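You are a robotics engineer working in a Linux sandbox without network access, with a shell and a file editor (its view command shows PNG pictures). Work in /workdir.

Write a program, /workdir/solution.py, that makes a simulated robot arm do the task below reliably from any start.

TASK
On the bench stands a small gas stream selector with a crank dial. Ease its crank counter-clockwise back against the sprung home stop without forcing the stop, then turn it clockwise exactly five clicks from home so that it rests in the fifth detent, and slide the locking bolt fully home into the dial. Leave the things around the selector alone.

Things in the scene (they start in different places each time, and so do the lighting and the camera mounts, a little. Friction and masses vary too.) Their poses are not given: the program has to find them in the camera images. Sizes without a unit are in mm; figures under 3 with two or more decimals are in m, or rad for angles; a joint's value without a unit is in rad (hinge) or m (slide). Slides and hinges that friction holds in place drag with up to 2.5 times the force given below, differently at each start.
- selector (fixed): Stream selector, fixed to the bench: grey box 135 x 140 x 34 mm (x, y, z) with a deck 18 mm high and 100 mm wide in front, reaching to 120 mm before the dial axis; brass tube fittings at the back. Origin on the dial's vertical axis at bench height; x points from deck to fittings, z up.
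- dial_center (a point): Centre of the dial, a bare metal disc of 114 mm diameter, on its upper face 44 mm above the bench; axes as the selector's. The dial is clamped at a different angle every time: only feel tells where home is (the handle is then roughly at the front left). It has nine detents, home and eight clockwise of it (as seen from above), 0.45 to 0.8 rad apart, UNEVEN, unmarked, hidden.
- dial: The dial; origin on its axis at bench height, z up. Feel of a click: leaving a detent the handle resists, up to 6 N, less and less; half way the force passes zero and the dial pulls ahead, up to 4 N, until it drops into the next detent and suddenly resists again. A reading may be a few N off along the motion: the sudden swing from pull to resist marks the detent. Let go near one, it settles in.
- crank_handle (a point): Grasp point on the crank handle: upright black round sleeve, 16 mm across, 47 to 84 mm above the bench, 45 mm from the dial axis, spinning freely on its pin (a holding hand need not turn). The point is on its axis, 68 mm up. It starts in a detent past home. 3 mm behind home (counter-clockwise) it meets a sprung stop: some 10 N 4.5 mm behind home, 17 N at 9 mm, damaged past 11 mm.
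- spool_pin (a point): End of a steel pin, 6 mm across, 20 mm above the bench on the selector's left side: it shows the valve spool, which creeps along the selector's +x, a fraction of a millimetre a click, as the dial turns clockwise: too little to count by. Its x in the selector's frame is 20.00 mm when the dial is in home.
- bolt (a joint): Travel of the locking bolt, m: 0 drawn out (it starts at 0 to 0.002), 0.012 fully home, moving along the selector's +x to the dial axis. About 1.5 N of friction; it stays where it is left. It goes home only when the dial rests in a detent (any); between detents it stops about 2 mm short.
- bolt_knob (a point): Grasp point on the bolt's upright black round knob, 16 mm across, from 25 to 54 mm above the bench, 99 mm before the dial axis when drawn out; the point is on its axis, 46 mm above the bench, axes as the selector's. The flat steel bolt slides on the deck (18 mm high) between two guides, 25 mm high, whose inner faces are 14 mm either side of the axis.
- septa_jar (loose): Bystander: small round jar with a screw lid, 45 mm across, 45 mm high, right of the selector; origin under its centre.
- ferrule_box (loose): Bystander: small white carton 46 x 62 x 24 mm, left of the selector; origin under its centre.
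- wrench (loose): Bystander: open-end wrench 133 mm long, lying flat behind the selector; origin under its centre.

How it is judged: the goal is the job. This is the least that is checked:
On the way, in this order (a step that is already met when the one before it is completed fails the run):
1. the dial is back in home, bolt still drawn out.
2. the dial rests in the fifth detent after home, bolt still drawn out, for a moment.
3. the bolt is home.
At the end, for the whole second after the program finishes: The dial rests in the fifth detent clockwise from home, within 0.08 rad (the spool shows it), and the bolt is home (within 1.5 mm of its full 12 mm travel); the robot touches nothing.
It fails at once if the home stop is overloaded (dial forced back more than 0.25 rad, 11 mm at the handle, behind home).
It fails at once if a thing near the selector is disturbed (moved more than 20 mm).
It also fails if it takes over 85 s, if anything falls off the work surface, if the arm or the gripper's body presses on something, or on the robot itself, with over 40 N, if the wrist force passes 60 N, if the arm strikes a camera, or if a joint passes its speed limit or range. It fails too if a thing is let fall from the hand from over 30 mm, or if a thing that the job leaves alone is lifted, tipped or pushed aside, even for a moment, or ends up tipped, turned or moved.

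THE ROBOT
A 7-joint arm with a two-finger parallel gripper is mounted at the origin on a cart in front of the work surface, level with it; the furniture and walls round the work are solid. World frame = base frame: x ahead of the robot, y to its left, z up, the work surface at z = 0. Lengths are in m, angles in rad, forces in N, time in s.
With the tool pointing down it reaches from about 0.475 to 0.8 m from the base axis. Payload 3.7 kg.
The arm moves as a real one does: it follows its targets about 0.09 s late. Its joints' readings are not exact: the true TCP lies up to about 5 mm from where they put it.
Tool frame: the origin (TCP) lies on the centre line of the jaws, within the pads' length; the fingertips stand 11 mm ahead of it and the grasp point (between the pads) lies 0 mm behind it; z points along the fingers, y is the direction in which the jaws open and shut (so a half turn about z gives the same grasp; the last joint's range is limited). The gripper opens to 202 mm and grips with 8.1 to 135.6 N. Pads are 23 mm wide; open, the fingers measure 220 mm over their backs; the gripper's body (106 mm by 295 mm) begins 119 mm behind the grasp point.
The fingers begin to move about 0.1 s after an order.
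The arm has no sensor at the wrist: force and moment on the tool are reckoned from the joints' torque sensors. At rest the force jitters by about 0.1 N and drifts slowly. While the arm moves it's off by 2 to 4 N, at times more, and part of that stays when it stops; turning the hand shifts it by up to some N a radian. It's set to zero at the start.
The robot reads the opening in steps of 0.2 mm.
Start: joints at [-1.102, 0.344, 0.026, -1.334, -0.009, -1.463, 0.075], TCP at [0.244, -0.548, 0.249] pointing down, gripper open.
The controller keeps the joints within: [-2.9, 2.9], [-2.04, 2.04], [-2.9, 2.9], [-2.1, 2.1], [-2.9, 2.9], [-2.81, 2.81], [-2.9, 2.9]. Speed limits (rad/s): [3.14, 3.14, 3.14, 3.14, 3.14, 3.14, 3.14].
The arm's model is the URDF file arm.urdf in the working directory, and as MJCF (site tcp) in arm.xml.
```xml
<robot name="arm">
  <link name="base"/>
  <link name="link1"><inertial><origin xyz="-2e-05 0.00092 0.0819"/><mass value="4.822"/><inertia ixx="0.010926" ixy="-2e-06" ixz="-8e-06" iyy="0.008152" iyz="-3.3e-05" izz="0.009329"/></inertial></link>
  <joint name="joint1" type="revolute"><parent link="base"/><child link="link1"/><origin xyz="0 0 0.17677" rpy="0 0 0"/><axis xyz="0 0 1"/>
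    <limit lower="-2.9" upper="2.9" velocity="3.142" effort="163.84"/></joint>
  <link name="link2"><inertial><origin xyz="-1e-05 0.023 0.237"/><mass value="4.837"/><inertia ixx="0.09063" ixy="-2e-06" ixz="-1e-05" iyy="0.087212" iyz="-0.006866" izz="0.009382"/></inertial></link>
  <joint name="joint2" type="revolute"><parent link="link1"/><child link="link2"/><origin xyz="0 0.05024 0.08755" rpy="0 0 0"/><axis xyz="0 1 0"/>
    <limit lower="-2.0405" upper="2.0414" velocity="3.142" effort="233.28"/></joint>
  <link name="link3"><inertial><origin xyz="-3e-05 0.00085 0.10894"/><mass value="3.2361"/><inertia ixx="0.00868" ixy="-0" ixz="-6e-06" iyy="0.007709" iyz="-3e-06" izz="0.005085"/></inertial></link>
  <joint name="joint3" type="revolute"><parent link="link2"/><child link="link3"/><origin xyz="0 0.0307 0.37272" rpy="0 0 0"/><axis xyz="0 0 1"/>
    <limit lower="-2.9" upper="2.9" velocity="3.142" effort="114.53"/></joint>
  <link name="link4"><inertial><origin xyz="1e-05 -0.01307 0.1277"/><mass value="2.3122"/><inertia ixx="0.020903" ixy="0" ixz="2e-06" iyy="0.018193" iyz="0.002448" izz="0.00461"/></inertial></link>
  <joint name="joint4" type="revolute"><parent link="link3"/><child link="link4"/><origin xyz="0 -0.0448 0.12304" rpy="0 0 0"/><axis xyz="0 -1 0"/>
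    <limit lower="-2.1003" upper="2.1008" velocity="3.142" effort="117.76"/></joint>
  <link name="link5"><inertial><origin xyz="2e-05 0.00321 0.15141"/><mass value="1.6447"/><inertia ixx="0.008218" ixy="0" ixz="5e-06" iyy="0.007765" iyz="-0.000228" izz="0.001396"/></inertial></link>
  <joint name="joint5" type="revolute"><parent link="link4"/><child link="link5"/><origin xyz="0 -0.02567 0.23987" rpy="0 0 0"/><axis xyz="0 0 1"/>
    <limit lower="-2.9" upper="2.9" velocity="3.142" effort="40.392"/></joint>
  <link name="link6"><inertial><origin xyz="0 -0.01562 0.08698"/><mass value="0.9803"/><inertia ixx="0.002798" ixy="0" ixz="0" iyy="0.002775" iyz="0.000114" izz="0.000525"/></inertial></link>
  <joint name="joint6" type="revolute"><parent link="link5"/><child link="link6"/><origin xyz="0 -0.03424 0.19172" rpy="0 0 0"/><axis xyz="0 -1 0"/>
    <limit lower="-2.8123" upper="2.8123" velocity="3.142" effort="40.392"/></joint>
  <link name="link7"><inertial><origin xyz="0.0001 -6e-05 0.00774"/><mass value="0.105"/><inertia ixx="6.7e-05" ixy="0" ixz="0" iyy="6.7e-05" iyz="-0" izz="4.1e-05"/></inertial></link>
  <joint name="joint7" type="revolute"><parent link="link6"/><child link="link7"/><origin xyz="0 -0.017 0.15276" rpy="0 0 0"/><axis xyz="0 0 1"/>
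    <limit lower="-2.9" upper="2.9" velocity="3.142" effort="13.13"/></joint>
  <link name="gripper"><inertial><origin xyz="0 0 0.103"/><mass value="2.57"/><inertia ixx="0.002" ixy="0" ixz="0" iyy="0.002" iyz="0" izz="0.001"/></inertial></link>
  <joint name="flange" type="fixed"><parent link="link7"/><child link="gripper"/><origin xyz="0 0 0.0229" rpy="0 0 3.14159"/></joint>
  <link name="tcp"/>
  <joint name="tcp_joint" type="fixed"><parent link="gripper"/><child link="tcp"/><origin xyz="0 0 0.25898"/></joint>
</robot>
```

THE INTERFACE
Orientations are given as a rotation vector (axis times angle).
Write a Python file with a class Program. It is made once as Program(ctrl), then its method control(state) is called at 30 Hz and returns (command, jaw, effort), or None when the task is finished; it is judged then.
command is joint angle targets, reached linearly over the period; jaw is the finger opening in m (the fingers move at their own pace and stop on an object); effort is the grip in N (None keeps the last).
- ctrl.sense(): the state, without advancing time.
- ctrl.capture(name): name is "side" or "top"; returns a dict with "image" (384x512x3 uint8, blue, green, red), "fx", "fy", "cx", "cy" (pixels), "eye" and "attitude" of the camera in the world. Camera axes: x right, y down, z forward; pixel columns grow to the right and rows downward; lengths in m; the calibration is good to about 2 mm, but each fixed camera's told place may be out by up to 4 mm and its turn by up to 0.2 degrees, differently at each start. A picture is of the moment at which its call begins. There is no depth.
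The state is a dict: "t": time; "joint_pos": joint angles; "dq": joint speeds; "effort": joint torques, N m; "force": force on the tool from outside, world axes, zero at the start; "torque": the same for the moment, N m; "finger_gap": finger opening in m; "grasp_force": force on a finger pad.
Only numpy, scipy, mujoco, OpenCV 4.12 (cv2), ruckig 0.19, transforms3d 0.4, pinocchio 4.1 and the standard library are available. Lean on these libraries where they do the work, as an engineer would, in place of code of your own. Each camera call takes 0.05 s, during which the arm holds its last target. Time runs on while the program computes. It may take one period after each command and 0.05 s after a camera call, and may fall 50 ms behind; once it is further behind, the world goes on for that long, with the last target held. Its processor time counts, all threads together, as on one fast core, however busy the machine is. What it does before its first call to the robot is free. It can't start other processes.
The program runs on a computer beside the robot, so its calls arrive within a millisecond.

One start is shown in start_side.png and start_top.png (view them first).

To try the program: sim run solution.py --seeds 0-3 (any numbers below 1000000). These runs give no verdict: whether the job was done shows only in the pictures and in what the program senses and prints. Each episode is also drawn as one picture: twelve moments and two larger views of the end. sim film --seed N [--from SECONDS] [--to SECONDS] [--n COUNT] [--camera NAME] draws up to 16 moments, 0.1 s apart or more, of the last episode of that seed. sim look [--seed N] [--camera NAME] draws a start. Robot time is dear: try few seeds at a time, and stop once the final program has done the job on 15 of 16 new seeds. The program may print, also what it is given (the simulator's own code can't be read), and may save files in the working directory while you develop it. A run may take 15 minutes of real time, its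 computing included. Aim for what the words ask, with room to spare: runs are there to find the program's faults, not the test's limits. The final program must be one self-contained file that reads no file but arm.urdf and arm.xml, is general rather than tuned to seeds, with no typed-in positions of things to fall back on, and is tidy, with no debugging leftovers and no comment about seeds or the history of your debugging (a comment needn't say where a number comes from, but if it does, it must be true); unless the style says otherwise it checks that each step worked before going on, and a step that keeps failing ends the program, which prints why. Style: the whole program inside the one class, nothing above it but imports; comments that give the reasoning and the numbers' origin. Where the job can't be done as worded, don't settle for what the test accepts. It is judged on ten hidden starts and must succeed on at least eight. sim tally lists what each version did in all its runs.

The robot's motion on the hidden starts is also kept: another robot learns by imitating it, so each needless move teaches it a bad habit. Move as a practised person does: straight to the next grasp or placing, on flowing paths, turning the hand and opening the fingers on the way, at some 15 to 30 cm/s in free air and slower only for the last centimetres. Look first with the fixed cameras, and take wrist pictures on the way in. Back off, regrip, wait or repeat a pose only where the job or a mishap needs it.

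```bash
cd /workdir; ls -la; cat arm.xml; sim --help; nproc
```

View /workdir/start_side.png

View /workdir/start_top.png

```text
total 576
drwxr-xr-x  3 agent agent   4096 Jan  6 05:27 .
drwxr-xr-x 23 root  root    4096 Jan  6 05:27 ..
-rw-r--r--  1 agent agent   3462 Jan  1  1970 arm.urdf
-rw-r--r--  1 agent agent   2397 Jan  1  1970 arm.xml
drwxr-xr-x  2 agent agent   4096 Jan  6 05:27 pics
-rw-r--r--  1 agent agent 302959 Jan  1  1970 start_side.png
-rw-r--r--  1 agent agent 264610 Jan  1  1970 start_top.png
<mujoco model="arm">
  <compiler angle="radian" eulerseq="XYZ"/>
  <worldbody>
    <body name="link1" pos="0 0 0.17677" euler="0 0 0">
      <joint name="joint1" axis="0 0 1" range="-2.9 2.9" armature="1.31"/>
      <inertial pos="-2e-05 0.00092 0.0819" mass="4.822" fullinertia="0.010926 0.008152 0.009329 -2e-06 -8e-06 -3.3e-05"/>
      <body name="link2" pos="0 0.05024 0.08755" euler="0 0 0">
        <joint name="joint2" axis="0 1 0" range="-2.0405 2.0414" armature="2.41"/>
        <inertial pos="-1e-05 0.023 0.237" mass="4.837" fullinertia="0.09063 0.087212 0.009382 -2e-06 -1e-05 -0.006866"/>
        <body name="link3" pos="0 0.0307 0.37272" euler="0 0 0">
          <joint name="joint3" axis="0 0 1" range="-2.9 2.9" armature="0.875"/>
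          <inertial pos="-3e-05 0.00085 0.10894" mass="3.2361" fullinertia="0.00868 0.007709 0.005085 -0 -6e-06 -3e-06"/>
          <body name="link4" pos="0 -0.0448 0.12304" euler="0 0 0">
            <joint name="joint4" axis="0 -1 0" range="-2.1003 2.1008" armature="2.71"/>
            <inertial pos="1e-05 -0.01307 0.1277" mass="2.3122" fullinertia="0.020903 0.018193 0.00461 0 2e-06 0.002448"/>
            <body name="link5" pos="0 -0.02567 0.23987" euler="0 0 0">
              <joint name="joint5" axis="0 0 1" range="-2.9 2.9" armature="0.646"/>
              <inertial pos="2e-05 0.00321 0.15141" mass="1.6447" fullinertia="0.008218 0.007765 0.001396 0 5e-06 -0.000228"/>
              <body name="link6" pos="0 -0.03424 0.19172" euler="0 0 0">
                <joint name="joint6" axis="0 -1 0" range="-2.8123 2.8123" armature="0.387"/>
                <inertial pos="0 -0.01562 0.08698" mass="0.9803" fullinertia="0.002798 0.002775 0.000525 0 0 0.000114"/>
                <body name="link7" pos="0 -0.017 0.15276" euler="0 0 0">
                  <joint name="joint7" axis="0 0 1" range="-2.9 2.9" armature="0.0988"/>
                  <inertial pos="0.0001 -6e-05 0.00774" mass="0.105" fullinertia="6.7e-05 6.7e-05 4.1e-05 0 0 -0"/>
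                  <body name="gripper" pos="0 0 0.0229" euler="0 0 3.14159">
                    <inertial pos="0 0 0.103" mass="2.57" diaginertia="0.002 0.002 0.001"/>
                    <site name="tcp" pos="0 0 0.25898"/>
                  </body>
                </body>
              </body>
            </body>
          </body>
        </body>
      </body>
    </body>
  </worldbody>
</mujoco>usage: sim [-h] {run,look,film,tally} ...

positional arguments:
  {run,look,film,tally}

options:
  -h, --help            show this help message and exit
4
```

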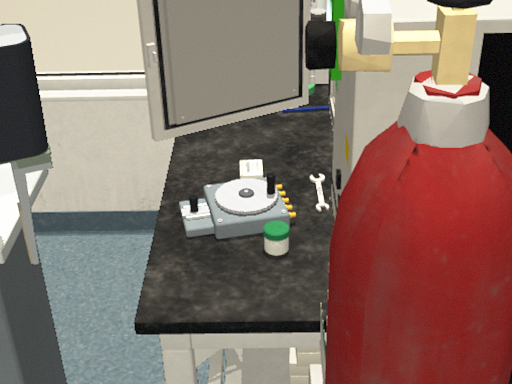

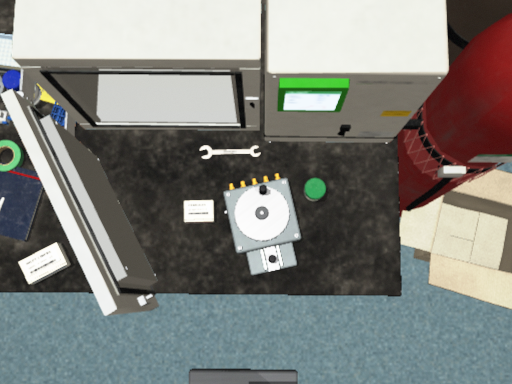

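```bash
cd /workdir; sim run --help; sim look --help; sim film --help; sim tally; ls pics
cat > grab.py <<'E'
import numpy as np, pickle, time, cv2, os
class Program:
    def __init__(s, ctrl):
        d={n:ctrl.capture(n) for n in ("top","side")}
        st=ctrl.sense()
        os.makedirs("data",exist_ok=True)
        k=len(os.listdir("data"))
        pickle.dump((d,st),open(f"data/{k}_{os.getpid()}.pk","wb"))
        for n in d: print(n,{a:b for a,b in d[n].items() if a!="image"})
        print(st)
    def control(s,st): return None
E
sim run grab.py --seeds 0-1; ls data
```

```text
usage: sim run [-h] [--seeds SEEDS] [--film] program

positional arguments:
  program

options:
  -h, --help     show this help message and exit
  --seeds SEEDS
  --film
usage: sim look [-h] [--seed SEED] [--camera CAMERA]

options:
  -h, --help       show this help message and exit
  --seed SEED
  --camera CAMERA
usage: sim film [-h] [--seed SEED] [--from START] [--to STOP] [--n N]
                [--camera CAMERA]

options:
  -h, --help       show this help message and exit
  --seed SEED
  --from START
  --to STOP
  --n N
  --camera CAMERA
no runs yet
seed 0: ran (1.4 s)
  peaks (forces smoothed over 0.04 s; joint_speed as a share of its limit): {'wrist_N': 0.09, 'joint_speed': 0.0}
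  printed:
    top {'fx': 644.820247970813, 'fy': 644.820247970813, 'cx': 256.16817458772425, 'cy': 196.0235341998933, 'eye': array([ 0.40335375, -0.03911753,  1.36903878]), 'attitude': array([-2.14688479,  2.13784365, -0.16707645])}
    side {'fx': 743.2855757878312, 'fy': 743.2855757878312, 'cx': 256.9912126502333, 'cy': 190.17322388718463, 'eye': array([ 0.60492657, -1.19331111,  0.73397514]), 'attitude': array([-2.10125448,  0.00560982,  0.02268215])}
    {'t': 0.1, 'joint_pos': array([-1.10240138,  0.34485818,  0.02623657, -1.3351605 , -0.00868685,
           -1.46348736,  0.07520048]), 'dq': array([-1.62508822e-05,  3.50602395e-04, -1.52052526e-04,  4.11297624e-03,
           -2.84151434e-03, -9.47033335e-04, -3.91828939e-04]), 'effort': array([ 7.95261183e-03, -4.63535464e+01, -1.98600665e+00,  2.45207869e+01,
           -2.25323845e+00, -6.88289524e-03,  6.47881886e-02]), 'force': array([ 0.03612393, -0.07472572,  0.09891063]), 'torque': array([-0.0070031 , -0.00782144,  0.00265431]), 'grasp_force': 0.0, 'finger_gap': 0.20240699999999998}
seed 1: ran (1.4 s)
  peaks (forces smoothed over 0.04 s; joint_speed as a share of its limit): {'wrist_N': 0.09, 'joint_speed': 0.0}
  printed:
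    top {'fx': 644.820247970813, 'fy': 644.820247970813, 'cx': 256.16817458772425, 'cy': 196.0235341998933, 'eye': array([ 0.40560353, -0.05056309,  1.36614302]), 'attitude': array([-2.13737277,  2.17812159, -0.14663177])}
    side {'fx': 743.2855757878312, 'fy': 743.2855757878312, 'cx': 256.9912126502333, 'cy': 190.17322388718463, 'eye': array([ 0.62245308, -1.18811161,  0.75693736]), 'attitude': array([-2.1324777 , -0.02224782,  0.02491533])}
    {'t': 0.1, 'joint_pos': array([-1.10239851,  0.34485834,  0.02624198, -1.33516288, -0.00868423,
           -1.46349235,  0.0751996 ]), 'dq': array([ 5.21486845e-04,  1.39208900e-03,  6.74374736e-04,  2.65358654e-05,
            1.77655825e-05, -5.59853746e-05, -8.84504760e-04]), 'effort': array([ 2.61986275e-02, -4.62841850e+01, -1.96309026e+00,  2.46230109e+01,
           -2.19974292e+00,  1.76521587e-02,  4.46471336e-02]), 'force': array([ 0.09848277, -0.01107128,  0.08620025]), 'torque': array([-0.0032317 ,  0.0016104 , -0.00312451]), 'grasp_force': 0.0, 'finger_gap': 0.20240699999999998}
2 run
0_920.pk
1_921.pk
```

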